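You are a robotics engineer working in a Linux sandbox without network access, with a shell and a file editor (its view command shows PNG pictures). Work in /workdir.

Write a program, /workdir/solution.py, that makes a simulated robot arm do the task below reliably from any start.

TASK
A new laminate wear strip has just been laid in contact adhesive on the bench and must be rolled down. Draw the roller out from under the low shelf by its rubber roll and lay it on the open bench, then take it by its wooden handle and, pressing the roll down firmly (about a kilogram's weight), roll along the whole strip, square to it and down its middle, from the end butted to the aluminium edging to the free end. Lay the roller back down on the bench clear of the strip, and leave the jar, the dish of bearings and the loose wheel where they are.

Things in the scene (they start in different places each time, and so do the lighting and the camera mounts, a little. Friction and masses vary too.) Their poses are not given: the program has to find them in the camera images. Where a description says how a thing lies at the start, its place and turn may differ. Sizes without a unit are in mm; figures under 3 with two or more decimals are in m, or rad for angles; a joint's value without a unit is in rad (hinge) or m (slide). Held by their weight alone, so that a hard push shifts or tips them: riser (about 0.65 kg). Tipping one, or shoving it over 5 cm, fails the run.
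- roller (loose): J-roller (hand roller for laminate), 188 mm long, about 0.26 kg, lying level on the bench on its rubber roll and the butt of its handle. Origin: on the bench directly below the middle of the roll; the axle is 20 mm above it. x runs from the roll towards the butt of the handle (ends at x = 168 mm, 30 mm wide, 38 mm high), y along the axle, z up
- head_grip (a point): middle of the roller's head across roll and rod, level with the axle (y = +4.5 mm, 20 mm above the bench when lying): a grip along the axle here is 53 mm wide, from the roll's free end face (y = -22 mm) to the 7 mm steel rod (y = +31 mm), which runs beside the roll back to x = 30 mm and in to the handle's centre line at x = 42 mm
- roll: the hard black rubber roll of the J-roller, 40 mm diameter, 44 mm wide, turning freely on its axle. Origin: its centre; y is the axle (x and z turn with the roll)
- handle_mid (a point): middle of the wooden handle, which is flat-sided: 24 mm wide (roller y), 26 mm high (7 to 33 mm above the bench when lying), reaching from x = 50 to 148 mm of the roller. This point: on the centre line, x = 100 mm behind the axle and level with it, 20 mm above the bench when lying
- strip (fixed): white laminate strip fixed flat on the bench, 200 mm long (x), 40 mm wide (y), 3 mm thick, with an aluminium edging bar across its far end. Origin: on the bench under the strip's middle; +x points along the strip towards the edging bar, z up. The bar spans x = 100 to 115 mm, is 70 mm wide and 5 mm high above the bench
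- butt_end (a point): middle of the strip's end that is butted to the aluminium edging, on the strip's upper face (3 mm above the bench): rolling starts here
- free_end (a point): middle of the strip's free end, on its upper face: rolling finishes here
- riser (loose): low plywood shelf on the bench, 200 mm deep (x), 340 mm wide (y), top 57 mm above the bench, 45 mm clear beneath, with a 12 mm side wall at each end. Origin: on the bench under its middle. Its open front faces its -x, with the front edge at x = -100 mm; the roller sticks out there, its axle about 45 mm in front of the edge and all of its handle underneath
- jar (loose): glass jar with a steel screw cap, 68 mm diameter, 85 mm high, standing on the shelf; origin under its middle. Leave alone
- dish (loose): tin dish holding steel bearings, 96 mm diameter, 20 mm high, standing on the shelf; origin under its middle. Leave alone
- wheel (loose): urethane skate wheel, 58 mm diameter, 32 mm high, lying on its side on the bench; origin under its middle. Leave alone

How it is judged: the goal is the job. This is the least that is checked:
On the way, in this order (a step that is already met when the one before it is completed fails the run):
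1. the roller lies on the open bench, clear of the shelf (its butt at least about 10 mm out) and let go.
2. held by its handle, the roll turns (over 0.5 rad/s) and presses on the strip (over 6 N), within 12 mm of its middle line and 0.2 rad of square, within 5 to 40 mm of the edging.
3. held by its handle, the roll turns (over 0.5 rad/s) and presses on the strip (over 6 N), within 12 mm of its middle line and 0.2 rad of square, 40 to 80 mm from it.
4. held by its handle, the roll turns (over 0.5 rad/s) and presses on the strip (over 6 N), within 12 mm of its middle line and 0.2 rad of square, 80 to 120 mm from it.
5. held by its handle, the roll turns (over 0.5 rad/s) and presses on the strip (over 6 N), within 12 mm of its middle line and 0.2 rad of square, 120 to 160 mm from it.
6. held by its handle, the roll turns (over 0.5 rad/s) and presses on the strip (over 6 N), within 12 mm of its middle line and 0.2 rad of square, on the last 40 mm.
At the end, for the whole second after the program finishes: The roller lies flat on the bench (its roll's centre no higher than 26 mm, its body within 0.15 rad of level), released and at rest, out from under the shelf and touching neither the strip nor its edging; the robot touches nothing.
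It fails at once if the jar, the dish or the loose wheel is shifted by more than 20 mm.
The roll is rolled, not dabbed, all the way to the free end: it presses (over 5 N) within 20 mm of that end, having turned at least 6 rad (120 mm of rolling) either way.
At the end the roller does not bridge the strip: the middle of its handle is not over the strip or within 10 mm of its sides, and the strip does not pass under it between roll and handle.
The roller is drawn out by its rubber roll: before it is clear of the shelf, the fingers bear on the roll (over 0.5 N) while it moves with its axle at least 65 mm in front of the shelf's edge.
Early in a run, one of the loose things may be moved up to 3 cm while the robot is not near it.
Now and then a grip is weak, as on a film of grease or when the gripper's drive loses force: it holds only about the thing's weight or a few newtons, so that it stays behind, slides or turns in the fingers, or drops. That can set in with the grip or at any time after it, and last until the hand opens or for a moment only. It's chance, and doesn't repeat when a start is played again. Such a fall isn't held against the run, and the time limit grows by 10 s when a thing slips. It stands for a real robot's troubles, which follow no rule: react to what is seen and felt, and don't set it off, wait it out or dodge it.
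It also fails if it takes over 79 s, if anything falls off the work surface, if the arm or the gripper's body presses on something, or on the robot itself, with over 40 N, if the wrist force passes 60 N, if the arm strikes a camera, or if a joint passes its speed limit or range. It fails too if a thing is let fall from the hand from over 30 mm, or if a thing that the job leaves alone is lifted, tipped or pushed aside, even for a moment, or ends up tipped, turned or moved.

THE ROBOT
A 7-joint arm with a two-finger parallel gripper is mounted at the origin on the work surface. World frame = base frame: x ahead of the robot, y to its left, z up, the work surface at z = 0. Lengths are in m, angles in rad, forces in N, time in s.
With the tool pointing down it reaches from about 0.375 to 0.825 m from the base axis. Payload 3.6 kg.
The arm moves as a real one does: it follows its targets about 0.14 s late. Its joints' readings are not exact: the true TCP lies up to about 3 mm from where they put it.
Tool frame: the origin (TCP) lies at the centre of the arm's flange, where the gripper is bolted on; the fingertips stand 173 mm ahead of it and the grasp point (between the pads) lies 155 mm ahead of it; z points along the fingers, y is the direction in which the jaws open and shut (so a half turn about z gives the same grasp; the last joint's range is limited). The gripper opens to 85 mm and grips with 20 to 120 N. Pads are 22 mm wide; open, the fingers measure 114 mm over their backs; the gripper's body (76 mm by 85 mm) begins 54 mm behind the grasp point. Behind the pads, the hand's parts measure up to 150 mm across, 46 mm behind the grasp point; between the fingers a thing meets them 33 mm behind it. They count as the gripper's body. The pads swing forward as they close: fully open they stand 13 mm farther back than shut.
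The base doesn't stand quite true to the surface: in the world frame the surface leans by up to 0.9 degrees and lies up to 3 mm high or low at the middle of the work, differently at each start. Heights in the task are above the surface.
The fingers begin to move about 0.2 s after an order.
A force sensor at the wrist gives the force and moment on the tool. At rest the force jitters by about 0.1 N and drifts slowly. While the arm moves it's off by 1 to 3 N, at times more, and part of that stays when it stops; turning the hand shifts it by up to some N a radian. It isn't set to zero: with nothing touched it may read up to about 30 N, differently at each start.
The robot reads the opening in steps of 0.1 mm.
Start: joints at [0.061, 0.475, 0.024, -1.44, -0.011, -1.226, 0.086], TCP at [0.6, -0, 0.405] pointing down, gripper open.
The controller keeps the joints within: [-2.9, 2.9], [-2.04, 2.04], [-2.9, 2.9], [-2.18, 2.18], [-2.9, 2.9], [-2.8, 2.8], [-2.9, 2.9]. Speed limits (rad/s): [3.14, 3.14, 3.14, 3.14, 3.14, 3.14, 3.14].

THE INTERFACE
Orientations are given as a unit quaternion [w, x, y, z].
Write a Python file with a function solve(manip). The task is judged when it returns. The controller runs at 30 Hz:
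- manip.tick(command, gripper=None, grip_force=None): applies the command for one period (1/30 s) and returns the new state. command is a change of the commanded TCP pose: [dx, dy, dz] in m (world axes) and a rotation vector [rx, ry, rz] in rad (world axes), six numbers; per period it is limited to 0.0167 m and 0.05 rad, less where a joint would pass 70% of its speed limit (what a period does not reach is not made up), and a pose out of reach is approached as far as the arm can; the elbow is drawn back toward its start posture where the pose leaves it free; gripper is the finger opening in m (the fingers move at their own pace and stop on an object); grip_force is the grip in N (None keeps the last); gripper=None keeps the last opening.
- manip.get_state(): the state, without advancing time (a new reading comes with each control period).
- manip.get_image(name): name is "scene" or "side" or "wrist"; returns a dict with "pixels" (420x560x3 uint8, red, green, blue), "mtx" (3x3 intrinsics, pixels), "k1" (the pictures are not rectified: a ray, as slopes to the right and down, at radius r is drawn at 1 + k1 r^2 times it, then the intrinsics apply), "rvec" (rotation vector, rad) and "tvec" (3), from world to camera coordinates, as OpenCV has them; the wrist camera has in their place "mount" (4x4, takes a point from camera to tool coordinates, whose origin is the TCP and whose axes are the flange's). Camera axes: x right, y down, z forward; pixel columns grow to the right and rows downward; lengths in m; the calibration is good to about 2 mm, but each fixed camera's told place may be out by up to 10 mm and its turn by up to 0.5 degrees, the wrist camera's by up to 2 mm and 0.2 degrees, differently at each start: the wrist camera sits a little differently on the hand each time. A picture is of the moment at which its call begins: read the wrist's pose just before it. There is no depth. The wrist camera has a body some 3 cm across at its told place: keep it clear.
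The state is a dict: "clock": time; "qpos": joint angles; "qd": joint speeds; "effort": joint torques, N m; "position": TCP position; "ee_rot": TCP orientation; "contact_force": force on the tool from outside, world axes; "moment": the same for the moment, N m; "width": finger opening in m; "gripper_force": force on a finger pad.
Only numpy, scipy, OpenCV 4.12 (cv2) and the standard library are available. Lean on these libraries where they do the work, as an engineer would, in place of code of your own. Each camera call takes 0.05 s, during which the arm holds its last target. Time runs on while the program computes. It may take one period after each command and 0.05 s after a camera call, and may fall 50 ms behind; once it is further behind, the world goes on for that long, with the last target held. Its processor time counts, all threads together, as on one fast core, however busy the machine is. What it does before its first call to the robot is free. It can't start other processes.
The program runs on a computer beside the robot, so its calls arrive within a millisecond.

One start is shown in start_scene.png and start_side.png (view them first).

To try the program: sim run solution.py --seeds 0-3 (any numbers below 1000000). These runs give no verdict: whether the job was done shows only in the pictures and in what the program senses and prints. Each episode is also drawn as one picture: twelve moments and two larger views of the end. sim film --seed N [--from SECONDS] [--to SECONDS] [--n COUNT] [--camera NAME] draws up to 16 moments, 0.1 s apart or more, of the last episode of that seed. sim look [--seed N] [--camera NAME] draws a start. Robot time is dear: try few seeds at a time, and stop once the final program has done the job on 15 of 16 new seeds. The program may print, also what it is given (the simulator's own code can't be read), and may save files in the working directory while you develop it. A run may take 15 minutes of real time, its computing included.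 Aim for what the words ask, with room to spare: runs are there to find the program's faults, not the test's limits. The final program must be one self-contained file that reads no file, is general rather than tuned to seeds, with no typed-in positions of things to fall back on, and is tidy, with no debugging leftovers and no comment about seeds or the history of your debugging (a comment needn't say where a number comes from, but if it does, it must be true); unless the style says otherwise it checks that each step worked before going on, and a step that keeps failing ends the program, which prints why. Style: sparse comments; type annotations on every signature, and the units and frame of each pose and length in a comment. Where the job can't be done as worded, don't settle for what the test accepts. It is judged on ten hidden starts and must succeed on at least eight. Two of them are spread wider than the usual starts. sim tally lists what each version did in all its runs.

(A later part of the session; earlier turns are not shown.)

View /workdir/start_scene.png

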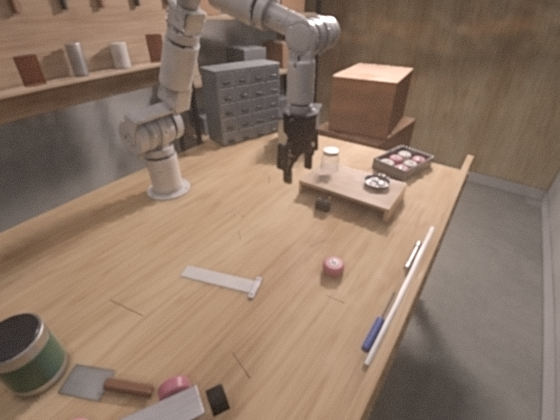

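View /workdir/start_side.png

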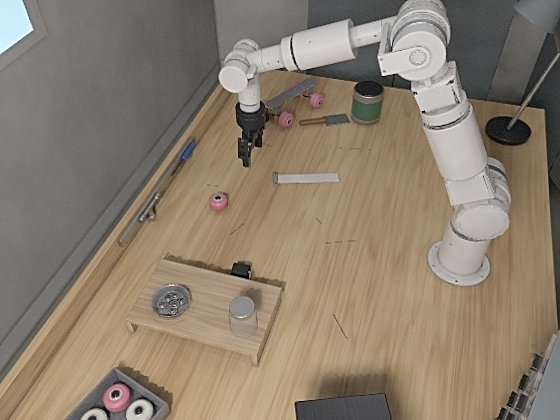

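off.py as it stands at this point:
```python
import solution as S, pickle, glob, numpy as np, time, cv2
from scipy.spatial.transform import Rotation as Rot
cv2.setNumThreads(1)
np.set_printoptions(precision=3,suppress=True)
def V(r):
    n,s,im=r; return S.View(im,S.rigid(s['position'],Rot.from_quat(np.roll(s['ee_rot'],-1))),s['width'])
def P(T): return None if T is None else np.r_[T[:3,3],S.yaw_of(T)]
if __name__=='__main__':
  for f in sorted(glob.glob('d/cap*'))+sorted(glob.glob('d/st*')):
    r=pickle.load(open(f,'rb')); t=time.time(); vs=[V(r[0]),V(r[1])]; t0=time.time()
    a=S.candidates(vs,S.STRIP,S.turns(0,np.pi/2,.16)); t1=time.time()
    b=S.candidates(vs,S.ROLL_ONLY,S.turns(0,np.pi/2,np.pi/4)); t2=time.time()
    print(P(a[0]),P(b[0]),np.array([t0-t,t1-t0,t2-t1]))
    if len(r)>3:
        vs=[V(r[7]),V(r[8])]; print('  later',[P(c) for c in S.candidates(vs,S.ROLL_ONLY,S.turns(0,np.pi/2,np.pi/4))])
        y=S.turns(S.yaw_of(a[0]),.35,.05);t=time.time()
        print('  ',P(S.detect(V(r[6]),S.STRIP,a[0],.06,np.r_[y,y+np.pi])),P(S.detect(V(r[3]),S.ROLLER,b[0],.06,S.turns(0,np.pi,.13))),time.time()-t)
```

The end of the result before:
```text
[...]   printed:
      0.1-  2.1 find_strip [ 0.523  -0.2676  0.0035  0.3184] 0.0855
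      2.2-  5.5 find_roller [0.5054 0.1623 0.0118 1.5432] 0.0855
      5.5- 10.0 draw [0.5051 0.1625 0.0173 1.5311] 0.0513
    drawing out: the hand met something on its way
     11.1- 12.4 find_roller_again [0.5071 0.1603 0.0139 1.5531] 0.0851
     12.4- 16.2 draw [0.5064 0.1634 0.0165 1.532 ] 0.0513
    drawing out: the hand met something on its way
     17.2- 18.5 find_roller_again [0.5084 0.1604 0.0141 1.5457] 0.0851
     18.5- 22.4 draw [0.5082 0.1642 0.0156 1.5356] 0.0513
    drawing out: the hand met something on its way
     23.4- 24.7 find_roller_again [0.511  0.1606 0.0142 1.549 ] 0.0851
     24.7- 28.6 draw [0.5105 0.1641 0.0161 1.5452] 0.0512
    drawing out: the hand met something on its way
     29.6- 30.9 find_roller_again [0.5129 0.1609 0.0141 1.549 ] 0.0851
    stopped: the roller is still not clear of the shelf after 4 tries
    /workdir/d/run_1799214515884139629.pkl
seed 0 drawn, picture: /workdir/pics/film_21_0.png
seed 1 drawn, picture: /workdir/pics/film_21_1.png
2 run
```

```bash
cd /workdir; cat > an.py <<'E'
import sys,pickle,numpy as np,cv2,solution as S
from off import V,P
def load(k):
    import glob; return pickle.load(open(glob.glob(f'd/run_*{k}*')[0],'rb'))
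def trace(d,t0,t1,step=2):
    p=np.zeros(3)
    F0=None
    for i,(c,s) in enumerate(d['log']):
        p=p+c[:3]
        if t0<=s['clock']<=t1 and i%step==0:
            if F0 is None:F0=s['contact_force'];M0=s['moment'];o=s['position']-p
            print(f"{s['clock']:.2f}",((p+o)*1000).round(1),(s['position']*1000).round(1),(s['contact_force']-F0).round(1),(s['moment']-M0).round(2),round(s['width']*1000,1),round(s['gripper_force']))
def overlay(d,n=9,start=0):
    o=[]
    for i,name,g,r,a in d['fits'][start:start+n]:
        v=V(d['ims'][i]); im=d['ims'][i][2]['pixels'][...,::-1].copy()
        im=(255*(im/255.)**.7).astype('u1')
        cv2.drawContours(im,cv2.findContours(v.free,cv2.RETR_LIST,2)[0],-1,(255,0,0),1)
        for p in getattr(S,name).parts:
            cv2.polylines(im,[S.hull(v.project(S.apply(g if r is None else r,p.points)))],True,(0,0,255) if r is None else (0,255,0),1)
        cv2.putText(im,f"{d['ims'][i][1]['clock']:.1f}",(5,20),0,.6,(255,255,255))
        o.append(im)
    while len(o)%3:o.append(o[0]*0)
    return np.vstack([np.hstack(o[i:i+3]) for i in range(0,len(o),3)])
E
python3 -c "
from an import *
a=load('330122');b=load('139629')
cv2.imwrite('m.png',np.vstack([overlay(a,6),overlay(b,3)]))
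trace(b,6.8,10.5); print(); trace(a,5.5,11.2,3);print();trace(a,15,25.3,3)"
```

View /workdir/m.png

View /workdir/pics/film_21_0.png

```text
6.84 [498.5  95.2 232.6] [498.5  95.2 232.6] [0. 0. 0.] [0. 0. 0.] 85.5 0
6.91 [498.5  95.2 232.6] [498.8  94.2 232.6] [ 0.  -0.5  0.2] [-0.02 -0.01 -0.01] 85.5 0
6.97 [498.5  95.2 232.6] [499.   93.4 232.6] [ 0.  -0.4  0.5] [-0.02 -0.01 -0.01] 85.5 0
7.04 [498.5  95.2 232.6] [499.1  93.  232.5] [ 0.4 -0.3  0.3] [-0.02 -0.01 -0.01] 85.5 0
7.11 [498.5  95.2 232.6] [499.3  92.9 232.5] [ 0.4 -0.1  0.6] [-0.01 -0.01 -0.01] 85.5 0
7.17 [498.3  96.7 234.6] [499.4  92.9 232.6] [ 0.1 -0.3 -0.3] [-0.04  0.   -0.01] 85.5 0
7.24 [498.3  96.7 234.6] [499.6  93.1 233.8] [ 0.2 -0.8  0. ] [-0.02 -0.   -0.01] 85.5 0
7.31 [498.3  96.7 234.6] [499.7  93.6 234.9] [-0.  -0.5  0.7] [-0.02  0.01 -0.01] 85.5 0
7.38 [498.3  96.7 234.6] [499.7  94.3 235.6] [-0.1 -0.5  0.5] [-0.02  0.   -0.01] 85.5 0
7.44 [498.3  96.7 234.6] [499.6  94.7 236. ] [-0.1 -0.3  0.6] [ 0.   -0.   -0.01] 85.5 0
7.56 [498.3  96.8 234.2] [499.4  94.6 236.2] [ 0.  -0.6  0.3] [-0.02  0.01 -0.01] 85.5 0
7.62 [498.2  98.  231.2] [499.4  94.6 236.1] [ 0.1 -0.4  0.3] [-0.02  0.   -0.01] 85.5 0
7.69 [498.  100.1 226. ] [499.4  94.9 235.7] [-0.  -0.9  0.3] [-0.02  0.02 -0.01] 85.5 0
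7.76 [497.8 102.5 220. ] [499.6  95.6 233.9] [ 0.4 -1.4  1.8] [-0.02  0.   -0.01] 85.0 0
7.83 [497.6 104.6 214.8] [499.5  96.9 229.3] [-0.3  0.3  1.5] [-0.02  0.01 -0.01] 85.0 0
7.89 [497.5 105.8 211.9] [499.2  98.7 223.6] [ 0.2 -0.4 -0.1] [-0.02  0.   -0.01] 85.0 0
7.96 [497.5 106.  211.3] [498.9 100.7 218.7] [ 0.6 -0.1  0.1] [-0.02  0.01 -0.  ] 85.0 0
8.03 [497.6 106.5 209.7] [498.6 102.4 215.6] [-0.2  0.5  0.2] [-0.01  0.01 -0.01] 85.0 0
8.09 [497.6 107.5 206.6] [498.7 103.3 213.6] [ 0.  -0.4  0.7] [-0.02  0.   -0.01] 85.0 0
8.16 [497.6 108.8 202.4] [498.7 104.1 211.3] [ 0.7 -0.4  0.4] [-0.02  0.   -0.01] 85.0 0
8.22 [497.7 110.4 197.2] [498.7 105.2 207.9] [-0.1 -0.4  0.5] [-0.01  0.   -0.02] 85.0 0
8.29 [497.8 112.2 191.4] [498.8 106.6 203.6] [-0.5 -0.2  1.1] [-0.02  0.   -0.  ] 85.0 0
8.36 [497.8 114.  185.6] [498.8 108.2 198.4] [-0.1 -0.7  0.3] [-0.02  0.01 -0.01] 85.0 0
8.43 [497.9 115.7 180.1] [498.8 109.9 192.8] [ 0.2 -0.5  0.4] [-0.01  0.01 -0.01] 85.0 0
8.49 [498.  117.1 175.3] [498.8 111.7 187.2] [ 0.6 -0.1 -0.2] [-0.02  0.01 -0.01] 85.0 0
8.56 [498.  118.3 171.6] [498.9 113.3 181.9] [-0.1 -0.2 -0. ] [-0.02  0.01 -0.01] 85.0 0
8.62 [498.  119.  169.3] [498.9 114.7 177.3] [ 0.5 -0.   0. ] [-0.02  0.01 -0.02] 85.0 0
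8.69 [498.1 119.3 168.5] [498.9 115.8 173.8] [ 0.  -0.5 -0.3] [-0.02  0.01 -0.01] 85.0 0
8.76 [498.1 119.3 168.5] [498.9 116.5 171.7] [ 0.4 -0.3  0.1] [-0.01  0.01 -0.01] 85.0 0
8.82 [498.1 119.3 168.5] [498.9 117.1 170.8] [ 0.1 -0.6  0.3] [-0.02  0.   -0.01] 85.0 0
8.89 [498.1 119.3 168.5] [498.9 117.4 170.4] [ 0.1 -0.7  0.3] [-0.02  0.01 -0.01] 85.0 0
8.96 [498.1 119.3 168.5] [498.8 117.8 170.4] [-0.2 -0.3  0.3] [-0.02  0.01 -0.01] 85.0 0
9.03 [498.1 118.3 166.5] [498.8 118.  170.3] [ 0.2 -0.4  0.2] [-0.01  0.   -0.  ] 85.0 0
9.09 [498.1 118.3 166.5] [498.8 117.8 169.8] [ 0.1 -0.4  0.2] [-0.01 -0.   -0.01] 85.0 0
9.16 [498.1 118.3 166.5] [498.9 117.  169. ] [ 0.2 -0.6  0.5] [-0.03  0.   -0.01] 85.0 0
9.22 [498.1 118.3 166.5] [499.  116.6 168.6] [ 0.5 -0.4  0.5] [-0.02  0.01 -0.01] 85.0 0
9.29 [498.1 118.3 166.5] [499.  116.4 168.4] [-0.   0.1  0.4] [-0.02  0.01 -0.  ] 85.0 0
9.46 [498.1 118.3 166.5] [499.  116.  168.2] [ 0.2 -0.4  0. ] [-0.02 -0.   -0.  ] 85.0 0
9.53 [498.1 118.3 166.5] [499.  116.  168.2] [ 0.  -0.5  0.3] [-0.01  0.01 -0.01] 85.0 0
9.59 [498.1 118.3 166.5] [499.  115.9 168.2] [ 0.2 -0.3  0.4] [-0.01  0.   -0.02] 85.0 0
9.66 [498.1 118.3 166.5] [499.  115.9 168.1] [-0.1 -0.5  0.6] [-0.03  0.   -0.01] 81.5 0
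9.72 [498.1 118.3 166.5] [499.  115.9 168.1] [ 0.3 -0.5  0.4] [-0.02  0.01 -0.  ] 72.8 0
9.79 [498.1 118.3 166.5] [499.  115.9 168. ] [ 0.2 -0.4  0.6] [-0.02 -0.   -0.01] 63.5 0
9.86 [498.1 118.3 166.5] [498.4 115.9 168.1] [-3.5 -1.2  2. ] [-0.04  0.36  0.1 ] 53.6 0
9.93 [498.1 118.3 166.5] [498.8 115.8 168.3] [ 0.8 -0.4 18.9] [ 0.85 -0.03 -0.03] 51.3 52
9.99 [498.1 118.3 166.5] [498.8 115.7 168.3] [ 0.4 -0.5 15.8] [ 0.77 -0.06 -0.02] 51.3 52
10.06 [498.1 118.2 166.6] [498.9 115.7 168.3] [ 0.4 -0.7 17.2] [ 0.78 -0.03 -0.02] 51.3 52
10.12 [498.1 118.2 166.6] [498.9 115.7 168.3] [ 0.1 -0.6 18. ] [ 0.82  0.02 -0.  ] 51.3 52
10.19 [498.1 118.2 166.6] [498.9 115.7 168.3] [-0.2 -0.6 18.1] [0.82 0.09 0.02] 51.3 52
10.26 [498.1 118.2 166.6] [498.7 115.8 167.7] [ 0.3 -0.7 -0. ] [-0.05  0.01 -0.  ] 54.8 0
10.32 [498.1 118.2 166.6] [498.5 116.  167.7] [ 0.4 -0.4  0.9] [ 0.01  0.   -0.  ] 64.3 0
10.39 [498.1 118.2 166.6] [498.8 115.9 167.7] [ 0.2 -0.4  0.9] [-0.01  0.01 -0.  ] 73.6 0
10.46 [498.1 118.2 166.6] [499.1 115.8 167.7] [ 0.2 -0.3  0.8] [-0.   -0.   -0.01] 82.4 0

5.55 [547.2 190.4 215.7] [547.2 190.4 215.7] [0. 0. 0.] [0. 0. 0.] 85.0 0
5.65 [547.2 192.3 209.7] [547.4 191.4 212.7] [-0.4 -0.1  0.1] [-0.01  0.01 -0.01] 85.0 0
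5.75 [547.3 194.8 201.7] [547.4 193.1 207.6] [ 0.1 -0.5 -0. ] [-0.    0.01 -0.  ] 85.0 0
5.85 [547.3 197.5 192.9] [547.5 195.4 200.3] [ 0.1 -0.3 -0.5] [ 0.  0. -0.] 85.0 0
5.95 [547.4 200.  184.9] [547.5 198.  191.9] [ 0.8 -0.1 -0.2] [-0.    0.   -0.01] 85.0 0
6.05 [547.4 201.8 178.9] [547.4 200.6 183.8] [-0.1 -0.  -0.5] [-0.    0.01 -0.  ] 85.0 0
6.15 [547.4 202.7 176. ] [547.4 202.7 177.3] [-0.1  0.1 -0.5] [ 0. -0. -0.] 85.0 0
6.25 [547.4 202.8 175.8] [547.4 203.9 173.6] [-0.3 -0.1 -0.7] [-0.    0.01 -0.01] 85.0 0
6.35 [547.4 202.8 175.8] [547.3 204.5 172.5] [-0.   0.1 -0.3] [-0.    0.   -0.01] 85.0 0
6.45 [547.4 202.8 175.8] [547.2 205.1 172.3] [-0.1  0.1 -0.5] [-0.    0.   -0.01] 85.0 0
6.65 [547.4 202.8 175.8] [547.1 205.4 172.1] [-0.  -0.1 -0.6] [-0.    0.   -0.01] 85.0 0
6.75 [547.4 202.8 175.8] [547.2 205.1 172.1] [ 0.1  0.2 -0.2] [ 0.    0.01 -0.  ] 85.0 0
6.85 [547.4 202.8 175.8] [547.2 204.8 172. ] [ 0.2  0.  -0.4] [ 0.    0.01 -0.01] 77.2 0
6.95 [547.4 202.8 175.8] [547.3 204.6 171.9] [-0.2  0.2 -0.3] [-0.    0.01 -0.  ] 63.5 0
7.05 [547.4 202.8 175.8] [547.7 204.4 172.2] [0.7 0.9 4.2] [0.31 0.08 0.01] 51.2 52
7.15 [547.4 202.8 175.8] [547.8 204.4 172.1] [-0.3 -0.1  8.7] [0.4  0.04 0.01] 51.2 52
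7.25 [547.4 202.  176.1] [547.8 204.4 172.1] [-0.4 -0.2  9.7] [ 0.44  0.04 -0.  ] 51.2 52
7.35 [547.4 199.8 176.9] [547.9 204.2 172.1] [-1.   1.3 11.1] [0.7  0.2  0.06] 51.2 52
7.45 [547.3 196.2 178.2] [547.9 203.8 172. ] [-0.6  5.8 10.8] [1.6  0.12 0.04] 51.2 52
7.55 [547.2 191.2 178.8] [547.8 201.4 172.1] [0.3 4.1 4.7] [0.92 0.05 0.02] 51.2 52
7.65 [547.1 184.9 178.8] [547.7 195.9 172.2] [-0.2  2.5  2.3] [ 0.6   0.03 -0.02] 51.2 51
7.75 [546.9 177.4 178.8] [547.1 188.7 172.3] [-0.4  0.8 -1.7] [ 0.01  0.   -0.02] 51.2 52
7.85 [546.8 168.7 178.8] [546.4 180.7 172.9] [-0.1  0.3 -2.3] [-0.09  0.02  0.  ] 51.2 52
7.95 [546.6 159.2 178.8] [546.6 172.3 173.8] [-0.1  0.7 -2.2] [-0.08 -0.01 -0.01] 51.2 52
8.05 [546.4 148.7 178.8] [546.6 163.1 174.4] [-0.1  0.9 -3. ] [-0.1   0.01  0.  ] 51.2 52
8.15 [546.2 137.6 178.8] [546.5 153.1 174.7] [-0.7  0.  -2.5] [-0.12  0.01 -0.01] 51.2 53
8.25 [545.9 126.  178.8] [546.3 142.3 174.9] [ 0.1 -0.3 -2.4] [-0.13  0.01 -0.01] 51.2 53
8.35 [545.7 114.  178.8] [546.1 130.9 175. ] [-0.7 -0.6 -1.9] [-0.14  0.01 -0.01] 51.2 53
8.45 [545.5 101.8 178.8] [545.9 119.1 175.1] [-0.7  0.2 -2.2] [-0.13  0.01 -0.01] 51.2 53
8.55 [545.2  89.6 178.8] [545.7 107.  175.1] [ 0.  -0.  -2.9] [-0.15  0.02  0.01] 51.2 53
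8.65 [545.   77.6 178.8] [545.5  94.9 175.1] [-0.1 -1.2 -3.3] [-0.14  0.03 -0.  ] 51.2 53
8.75 [544.8  66.  178.8] [545.6  82.9 175.1] [ 0.6  0.4 -2.5] [-0.15  0.03  0.01] 51.2 53
8.85 [544.6  54.9 179.1] [545.3  71.2 175.1] [-0.6  0.4 -3.3] [-0.16  0.03  0.  ] 51.2 53
8.95 [544.4  44.4 179.7] [544.9  60.  175.3] [-1.3 -0.5 -3. ] [-0.18  0.03  0.  ] 51.2 53
9.05 [544.2  34.8 180.1] [544.6  49.6 175.8] [-0.7 -0.6 -2.6] [-0.19  0.03 -0.01] 51.2 53
9.15 [544.   26.2 180.6] [544.4  39.9 176.2] [ 0.3  0.  -2.5] [-0.19  0.01 -0.  ] 51.2 53
9.25 [543.9  18.7 180.9] [544.2  31.2 176.7] [-0.  -0.  -2.6] [-0.21  0.02 -0.01] 51.2 53
9.35 [543.7  12.4 181.2] [543.9  23.5 177. ] [ 0.4 -0.  -3. ] [-0.22  0.01 -0.01] 51.2 53
9.45 [543.6   7.4 181.5] [543.6  16.8 177.2] [-0.   0.  -2.5] [-0.23  0.01 -0.01] 51.2 53
9.55 [543.6   3.7 181.7] [543.2  11.1 177.4] [ 0.1 -0.1 -3. ] [-0.23  0.02 -0.  ] 51.2 53
9.65 [543.5   1.5 181.8] [542.9   6.9 177.4] [ 0.2 -0.7 -2.6] [-0.24  0.02 -0.01] 51.2 53
9.75 [543.5   0.8 181.8] [542.6   4.1 177.5] [-0.2 -0.5 -2.9] [-0.24  0.   -0.  ] 51.2 53
9.85 [543.5   0.8 181.8] [542.5   2.9 177.5] [ 0.2 -0.  -2.5] [-0.23 -0.   -0.  ] 51.2 53
9.95 [543.5   0.8 181.8] [542.8   2.6 177.7] [-0.1  0.1 -2.6] [-0.23  0.02  0.  ] 51.2 53
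10.05 [543.5   0.8 181.8] [543.1   2.5 177.9] [-0.3 -0.  -3. ] [-0.23  0.02  0.01] 51.2 53
10.15 [543.5   0.8 180.3] [543.2   2.4 178. ] [-0.1  0.1 -2.8] [-0.24  0.02  0.01] 51.2 53
10.25 [543.5   0.8 178.8] [543.3   2.4 178. ] [-0.8  0.1 -2.5] [-0.23  0.06  0.03] 51.2 53
10.35 [543.5   0.8 177.3] [543.7   2.3 177.9] [-0.2 -0.3 -2.6] [-0.22  0.05  0.02] 51.2 53
10.45 [543.5   0.8 175.8] [544.    2.1 176.5] [-0.2  0.3 -2.8] [-0.2   0.05  0.02] 51.2 53
10.55 [543.5   0.8 174.3] [544.1   2.  174.4] [-0.  -0.  -2.3] [-0.17  0.06  0.03] 51.2 53
10.65 [543.5   0.8 172.8] [544.3   1.8 172.4] [ 0.1 -0.3 -1.9] [-0.14  0.06  0.03] 51.2 53
10.75 [543.5   0.8 171.3] [544.4   1.7 170.7] [-0.5 -0.9  4.9] [0.09 0.11 0.05] 51.2 53
10.85 [543.5   0.8 173.1] [544.4   1.4 170.5] [ 0.2 -0.2 10.1] [0.49 0.   0.06] 51.2 54
10.95 [543.5   0.8 173.1] [544.4   1.4 170.4] [ 0.1 -0.7 10.1] [0.38 0.01 0.05] 51.2 54
11.05 [543.5   0.8 173.1] [544.6   1.6 170. ] [ 1.4 -0.7 -0.6] [-0.07 -0.06 -0.02] 59.4 0
11.15 [543.5   0.8 173.1] [544.6   2.  170.1] [-0.  -0.3 -0.5] [-0.02  0.   -0.01] 73.4 0

15.05 [552.3 114.1 211.5] [552.3 114.1 211.5] [0. 0. 0.] [0. 0. 0.] 59.9 0
15.15 [552.3 114.1 202.4] [552.3 114.1 203.3] [-0.5  0.9 -0.8] [0. 0. 0.] 59.9 0
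15.25 [552.3 114.1 194.6] [552.3 114.  194.4] [ 0.5  0.9 -0.9] [ 0.01 -0.   -0.  ] 59.9 0
15.35 [552.3 114.1 189.3] [552.3 113.9 186.4] [ 0.5  0.  -1.4] [ 0.01 -0.   -0.  ] 59.9 0
15.45 [552.3 114.1 187.4] [552.3 113.9 180.5] [ 0.6  0.9 -0.8] [ 0.01 -0.01  0.  ] 59.9 0
15.55 [552.3 114.1 187.4] [552.3 113.9 177.7] [ 0.2 -0.  -1.3] [0.01 0.   0.01] 59.9 0
15.65 [552.3 114.1 187.4] [552.4 113.9 177. ] [ 0.7  0.1 -0.9] [ 0.01 -0.01 -0.01] 59.9 0
15.75 [552.3 114.1 187.4] [552.4 113.9 176.9] [ 0.6  0.3 -1. ] [ 0.   -0.01  0.01] 59.9 0
15.85 [552.3 114.1 187.4] [552.4 114.  176.8] [ 0.4  0.6 -0.7] [ 0.   -0.01 -0.  ] 59.9 0
15.95 [552.3 114.1 187.4] [552.3 114.  176.8] [ 0.5  0.7 -0.8] [ 0.01 -0.01 -0.  ] 59.9 0
16.05 [552.3 114.1 187.4] [552.3 114.  176.7] [ 0.2  0.5 -1. ] [ 0.01 -0.01  0.  ] 46.8 0
16.15 [552.3 114.1 187.4] [552.3 114.  176.7] [ 0.4  0.4 -1. ] [ 0.01 -0.01  0.  ] 31.7 0
16.25 [552.3 114.1 187.4] [552.4 114.  177. ] [0.4 0.1 8.5] [-0.05  0.03 -0.01] 22.4 118
16.35 [552.3 114.1 187.7] [552.4 114.  176.9] [ 0.1  0.8 10.2] [ 0.07  0.04 -0.  ] 22.4 118
16.45 [552.3 114.1 191.4] [552.4 114.  176.9] [0.  1.  9.3] [0.12 0.03 0.  ] 22.4 118
16.55 [552.3 114.1 197.5] [552.2 114.  177.1] [ 0.9  1.1 -3.6] [ 0.05 -0.09  0.  ] 22.4 117
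16.65 [552.3 114.1 202.4] [550.7 113.6 180.7] [-0.   0.4 -3.6] [ 0.    0.01 -0.  ] 22.4 117
16.75 [552.3 113.9 203.5] [550.4 113.6 186.3] [-0.2  0.6 -3.2] [ 0.    0.   -0.01] 22.4 117
16.85 [552.  110.4 203.8] [551.2 113.7 190. ] [ 0.4  0.8 -3.1] [ 0.03 -0.01  0.  ] 22.4 117
16.95 [551.3 102.7 204.7] [552.1 111.4 192. ] [ 0.1  0.5 -3.9] [ 0.03  0.03 -0.  ] 22.4 118
17.05 [550.4  91.  205.9] [553.1 105.6 194.1] [ 1.2  0.9 -3. ] [ 0.05 -0.06 -0.  ] 22.4 117
17.15 [549.3  75.6 207.5] [552.3  95.3 195.3] [-0.  2. -3.] [ 0.02 -0.02 -0.01] 22.4 117
17.25 [548.3  56.8 209.5] [551.4  81.  196.8] [ 0.1  1.5 -3.3] [-0.   -0.04 -0.02] 22.4 117
17.35 [547.5  35.  211.6] [550.5  63.2 198.6] [ 0.3  1.9 -4.5] [-0.03 -0.06 -0.04] 22.4 117
17.45 [547.2  10.9 214. ] [549.8  42.3 200.7] [-0.1  2.3 -4.7] [-0.07 -0.08 -0.05] 22.4 117
17.55 [547.4 -14.7 216.4] [549.4  18.9 203. ] [ 0.9  4.  -5. ] [-0.09 -0.17 -0.06] 22.4 117
17.65 [548.4 -40.9 218.7] [547.7  -6.3 204.3] [-0.4  4.3 -4.9] [-0.14 -0.09 -0.07] 22.4 117
17.75 [550.  -66.8 220.9] [548.1 -32.3 207.1] [-0.2  3.4 -3.6] [-0.14 -0.21 -0.1 ] 22.8 88
17.85 [552.2 -91.5 222.8] [549.8 -58.2 211.6] [ 0.5  4.7 -3.1] [-0.16 -0.23 -0.11] 23.6 22
17.95 [ 554.8 -114.   224.5] [551.7 -83.4 214.1] [-1.1  6.2 -2.7] [-0.19 -0.28 -0.13] 22.0 118
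18.05 [ 557.4 -133.6  225.9] [ 553.8 -107.7  216. ] [-1.6  4.4 -3.5] [-0.19 -0.31 -0.14] 22.0 118
18.15 [ 559.9 -149.5  227. ] [ 555.5 -131.1  217.5] [-2.1  5.1 -4.2] [-0.15 -0.37 -0.17] 22.0 118
18.25 [ 561.9 -161.2  227.7] [ 556.8 -150.7  218.8] [-2.6  3.4 -4.4] [-0.27 -0.37 -0.16] 22.0 118
18.35 [ 563.1 -168.4  228.2] [ 558.8 -163.2  219.6] [-1.3  4.7 -3.1] [-0.24 -0.4  -0.17] 22.0 118
18.45 [ 563.6 -170.8  228.3] [ 560.3 -171.5  220.2] [-2.4  4.4 -3.6] [-0.27 -0.41 -0.17] 22.0 118
18.55 [ 563.6 -170.8  227.3] [ 561.4 -174.6  220.2] [-2.   5.6 -3.2] [-0.17 -0.43 -0.2 ] 22.0 118
18.65 [ 563.6 -170.8  224.8] [ 561.9 -175.4  218.7] [-1.9  5.3 -4.1] [-0.22 -0.44 -0.18] 22.0 118
18.75 [ 563.6 -170.8  222.4] [ 562.3 -173.7  216. ] [-2.3  5.1 -3.5] [-0.19 -0.4  -0.19] 22.0 118
18.85 [ 563.6 -170.8  221.3] [ 563.1 -171.4  213. ] [-2.1  5.4 -4. ] [-0.21 -0.44 -0.19] 22.0 118
18.95 [ 563.6 -170.8  221.3] [ 564.2 -168.3  211.3] [-1.9  5.4 -4.2] [-0.22 -0.43 -0.19] 22.0 118
19.05 [ 563.6 -170.8  221.3] [ 565.3 -165.5  210.7] [-1.3  6.7 -3.7] [-0.04 -0.49 -0.24] 22.0 118
19.15 [ 563.6 -170.8  221.3] [ 564.5 -168.   210.7] [-2.   5.  -3.6] [-0.21 -0.43 -0.2 ] 22.0 118
19.25 [ 562.8 -173.3  221.9] [ 563.9 -169.7  210.7] [-2.3  6.1 -3.7] [-0.14 -0.45 -0.21] 22.0 118
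19.35 [ 562.8 -173.3  221.9] [ 563.1 -172.4  211. ] [-2.1  5.  -4.3] [-0.21 -0.42 -0.19] 22.0 118
19.45 [ 562.8 -173.3  221.9] [ 562.7 -173.7  211.1] [-2.3  5.3 -3.7] [-0.21 -0.42 -0.2 ] 22.0 118
19.55 [ 563.7 -170.2  222. ] [ 562.7 -173.7  211.1] [-2.   5.  -4.1] [-0.22 -0.43 -0.2 ] 22.0 118
19.65 [ 563.7 -170.2  222. ] [ 563.2 -172.3  211.1] [-1.9  5.6 -3.6] [-0.2  -0.43 -0.19] 22.0 118
19.75 [ 563.7 -170.2  222. ] [ 563.8 -170.1  211.2] [-2.3  5.1 -3.7] [-0.19 -0.43 -0.2 ] 22.0 118
19.90 [ 563.7 -170.2  222. ] [ 564.  -169.6  211.2] [-2.4  5.3 -3.8] [-0.2  -0.43 -0.2 ] 22.0 118
20.00 [ 563.6 -170.1  222.5] [ 563.9 -169.9  211.2] [-1.9  5.4 -3.7] [-0.19 -0.43 -0.2 ] 22.0 118
20.10 [ 563.5 -169.9  223.3] [ 563.7 -170.   211.6] [-2.   5.3 -3.6] [-0.19 -0.44 -0.2 ] 22.0 118
20.20 [ 563.5 -169.8  224. ] [ 563.5 -170.   211.9] [-1.8  5.2 -3.5] [-0.19 -0.44 -0.2 ] 22.0 118
20.30 [ 563.4 -169.8  223.7] [ 563.4 -169.9  212.3] [-2.   5.4 -3.5] [-0.19 -0.43 -0.2 ] 22.0 118
20.40 [ 563.4 -169.8  222.5] [ 563.4 -169.9  212.6] [-2.1  5.3 -3.7] [-0.2  -0.44 -0.2 ] 22.0 118
20.50 [ 563.4 -169.8  221.3] [ 563.2 -169.9  212.5] [-1.7  5.2 -3.7] [-0.2  -0.45 -0.2 ] 22.0 118
20.60 [ 563.4 -169.8  220.1] [ 563.2 -169.9  211.4] [-1.5  5.2 -3.7] [-0.19 -0.44 -0.2 ] 22.0 118
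20.70 [ 563.4 -169.8  218.9] [ 563.3 -169.9  210. ] [-1.7  5.4 -4.1] [-0.19 -0.44 -0.2 ] 22.0 118
20.80 [ 563.4 -169.8  217.7] [ 563.3 -169.9  208.7] [-1.9  5.2 -3.6] [-0.19 -0.43 -0.2 ] 22.0 118
20.90 [ 563.4 -169.8  216.5] [ 563.3 -169.9  207.4] [-1.9  5.3 -3.9] [-0.19 -0.43 -0.2 ] 22.0 118
21.00 [ 563.4 -169.8  215.3] [ 563.4 -169.9  206.2] [-2.3  5.2 -3.6] [-0.19 -0.43 -0.2 ] 22.0 118
21.10 [ 563.4 -169.8  214.1] [ 563.4 -169.9  205. ] [-1.9  5.5 -3.5] [-0.19 -0.44 -0.2 ] 22.0 118
21.20 [ 563.4 -169.8  212.9] [ 563.4 -169.9  203.7] [-1.9  5.4 -3.4] [-0.19 -0.43 -0.19] 22.0 118
21.30 [ 563.4 -169.8  211.7] [ 563.4 -169.9  202.5] [-2.1  5.9 -3.7] [-0.18 -0.43 -0.19] 22.0 118
21.40 [ 563.4 -169.8  210.5] [ 563.4 -169.9  201.3] [-1.9  5.8 -3.5] [-0.18 -0.44 -0.2 ] 22.0 118
21.50 [ 563.4 -169.8  209.3] [ 563.4 -169.9  200.1] [-2.   5.6 -3.9] [-0.18 -0.43 -0.2 ] 22.0 118
21.60 [ 563.4 -169.8  208.1] [ 563.4 -169.9  198.9] [-1.7  5.4 -3.6] [-0.19 -0.43 -0.2 ] 22.0 118
21.70 [ 563.4 -169.8  206.9] [ 563.4 -169.9  197.7] [-2.1  5.3 -3.9] [-0.19 -0.44 -0.2 ] 22.0 118
21.80 [ 563.3 -169.8  206.5] [ 563.4 -169.9  196.6] [-2.   5.6 -2.2] [-0.17 -0.45 -0.2 ] 22.0 118
21.90 [ 561.2 -169.   206.8] [ 563.7 -170.   196.4] [-2.5  5.6 -0.7] [-0.17 -0.42 -0.2 ] 22.0 118
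22.00 [ 556.9 -167.6  207.3] [ 563.4 -170.   195.3] [-2.1  5.6  6.3] [-0.19 -0.73 -0.19] 22.0 119
22.10 [ 550.9 -165.5  207.9] [ 559.6 -168.7  195. ] [-1.6  4.8  2.6] [-0.21 -0.61 -0.19] 22.0 119
22.20 [ 543.8 -163.   208.7] [ 553.7 -166.5  194.6] [-1.9  5.5 -4.1] [-0.15 -0.32 -0.17] 22.0 118
22.30 [ 536.7 -160.6  209.5] [ 547.1 -164.   195. ] [-1.6  5.8 -3.7] [-0.12 -0.27 -0.16] 22.0 118
22.40 [ 530.2 -158.3  210.3] [ 540.1 -161.6  195.9] [-2.1  5.7 -3.6] [-0.09 -0.18 -0.13] 22.0 118
22.50 [ 525.3 -156.6  210.8] [ 533.6 -159.3  196.8] [-2.   5.3 -3.4] [-0.07 -0.12 -0.11] 22.0 118
22.60 [ 522.4 -155.6  211.1] [ 528.3 -157.4  197.5] [-2.5  5.5 -3.3] [-0.05 -0.05 -0.1 ] 22.0 118
22.70 [ 521.8 -155.4  211.2] [ 524.7 -156.1  198. ] [-1.9  5.5 -3.7] [-0.05 -0.02 -0.08] 22.0 118
22.80 [ 521.8 -155.4  211.2] [ 523.  -155.7  198.7] [-1.8  5.6 -3.7] [-0.04 -0.   -0.08] 22.0 118
22.90 [ 521.8 -155.4  210.7] [ 522.4 -155.6  199.4] [-1.8  5.6 -3.5] [-0.02  0.   -0.08] 22.0 118
23.00 [ 521.8 -155.4  209.2] [ 522.1 -155.6  199.5] [-1.8  5.3 -3.6] [-0.04  0.   -0.08] 22.0 118
23.10 [ 521.8 -155.4  207.7] [ 522.  -155.6  199.4] [-1.9  5.5 -3.5] [-0.03  0.02 -0.08] 22.0 118
23.20 [ 521.8 -155.4  206.2] [ 522.1 -155.6  199.4] [-2.2  5.5 -3.5] [-0.02  0.02 -0.08] 22.0 118
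23.30 [ 521.8 -155.4  204.7] [ 522.1 -155.6  198.2] [-1.8  5.5 -3.2] [-0.03  0.01 -0.08] 22.0 118
23.40 [ 521.8 -155.4  203.2] [ 521.9 -155.6  196. ] [-1.8  5.3 -3.3] [-0.03  0.01 -0.08] 22.0 118
23.50 [ 521.8 -155.4  201.7] [ 521.9 -155.6  193.9] [-1.8  5.8 -3.7] [-0.03  0.01 -0.08] 22.0 118
23.60 [ 521.8 -155.4  200.2] [ 521.8 -155.5  191.9] [-1.5  5.3 -3.5] [-0.04  0.   -0.08] 22.0 118
23.70 [ 521.8 -155.4  198.7] [ 521.8 -155.5  190.2] [-2.3  5.2 -3.1] [-0.04  0.02 -0.08] 22.0 118
23.80 [ 521.8 -155.4  197.2] [ 521.8 -155.5  188.5] [-1.6  5.4 -3.5] [-0.03  0.   -0.08] 22.0 118
23.90 [ 521.8 -155.4  195.7] [ 521.8 -155.5  187. ] [-1.6  5.5 -3.6] [-0.04  0.01 -0.07] 22.0 118
24.00 [ 521.8 -155.4  194.2] [ 521.8 -155.5  185.4] [-2.1  5.2 -3.7] [-0.04  0.   -0.09] 22.0 118
24.10 [ 521.8 -155.4  192.7] [ 521.8 -155.5  183.9] [-1.7  5.4 -3.7] [-0.03 -0.   -0.08] 22.0 118
24.20 [ 521.8 -155.4  191.2] [ 522.1 -155.7  182.9] [-1.9  5.4  3.3] [-0.08 -0.42 -0.08] 22.0 119
24.30 [ 521.8 -155.4  193. ] [ 522.1 -155.8  182.8] [-1.5  5.8 11. ] [ 0.1  -0.39 -0.07] 22.0 120
24.40 [ 521.8 -155.4  193. ] [ 522.1 -155.7  182.8] [-0.6  5.2  8.2] [-0.03 -0.59 -0.06] 22.0 120
24.50 [ 521.8 -155.4  193. ] [ 521.3 -155.5  182.3] [-2.1  5.  -0.8] [-0.04  0.01 -0.08] 30.4 0
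24.60 [ 521.8 -155.4  193. ] [ 521.  -155.4  182.1] [-1.8  5.6 -0.6] [-0.04 -0.   -0.08] 45.2 0
24.70 [ 521.8 -155.4  193. ] [ 520.9 -155.4  181.9] [-2.1  5.5 -0.9] [-0.04 -0.   -0.08] 59.3 0
24.80 [ 521.8 -155.4  193. ] [ 520.7 -155.3  181.8] [-1.9  5.9 -0.7] [-0.03  0.   -0.08] 59.9 0
24.90 [ 521.8 -155.4  195.7] [ 520.7 -155.3  181.7] [-1.9  5.5 -0.8] [-0.04  0.   -0.08] 59.9 0
25.00 [ 521.8 -155.4  208.6] [ 520.9 -155.3  182.5] [-2.1  5.2 -2.1] [-0.05 -0.02 -0.08] 59.9 0
25.10 [ 521.8 -155.4  226.6] [ 521.  -155.4  191.6] [-2.2  5.4 -2. ] [-0.04  0.   -0.08] 59.9 0
25.20 [ 521.8 -155.4  242. ] [ 521.6 -155.5  208.1] [-1.5  4.8 -0.1] [-0.05 -0.01 -0.08] 59.9 0
25.30 [ 521.8 -155.4  248. ] [ 521.9 -155.6  223.7] [-1.9  4.8  0. ] [-0.04  0.   -0.08] 59.9 0
```

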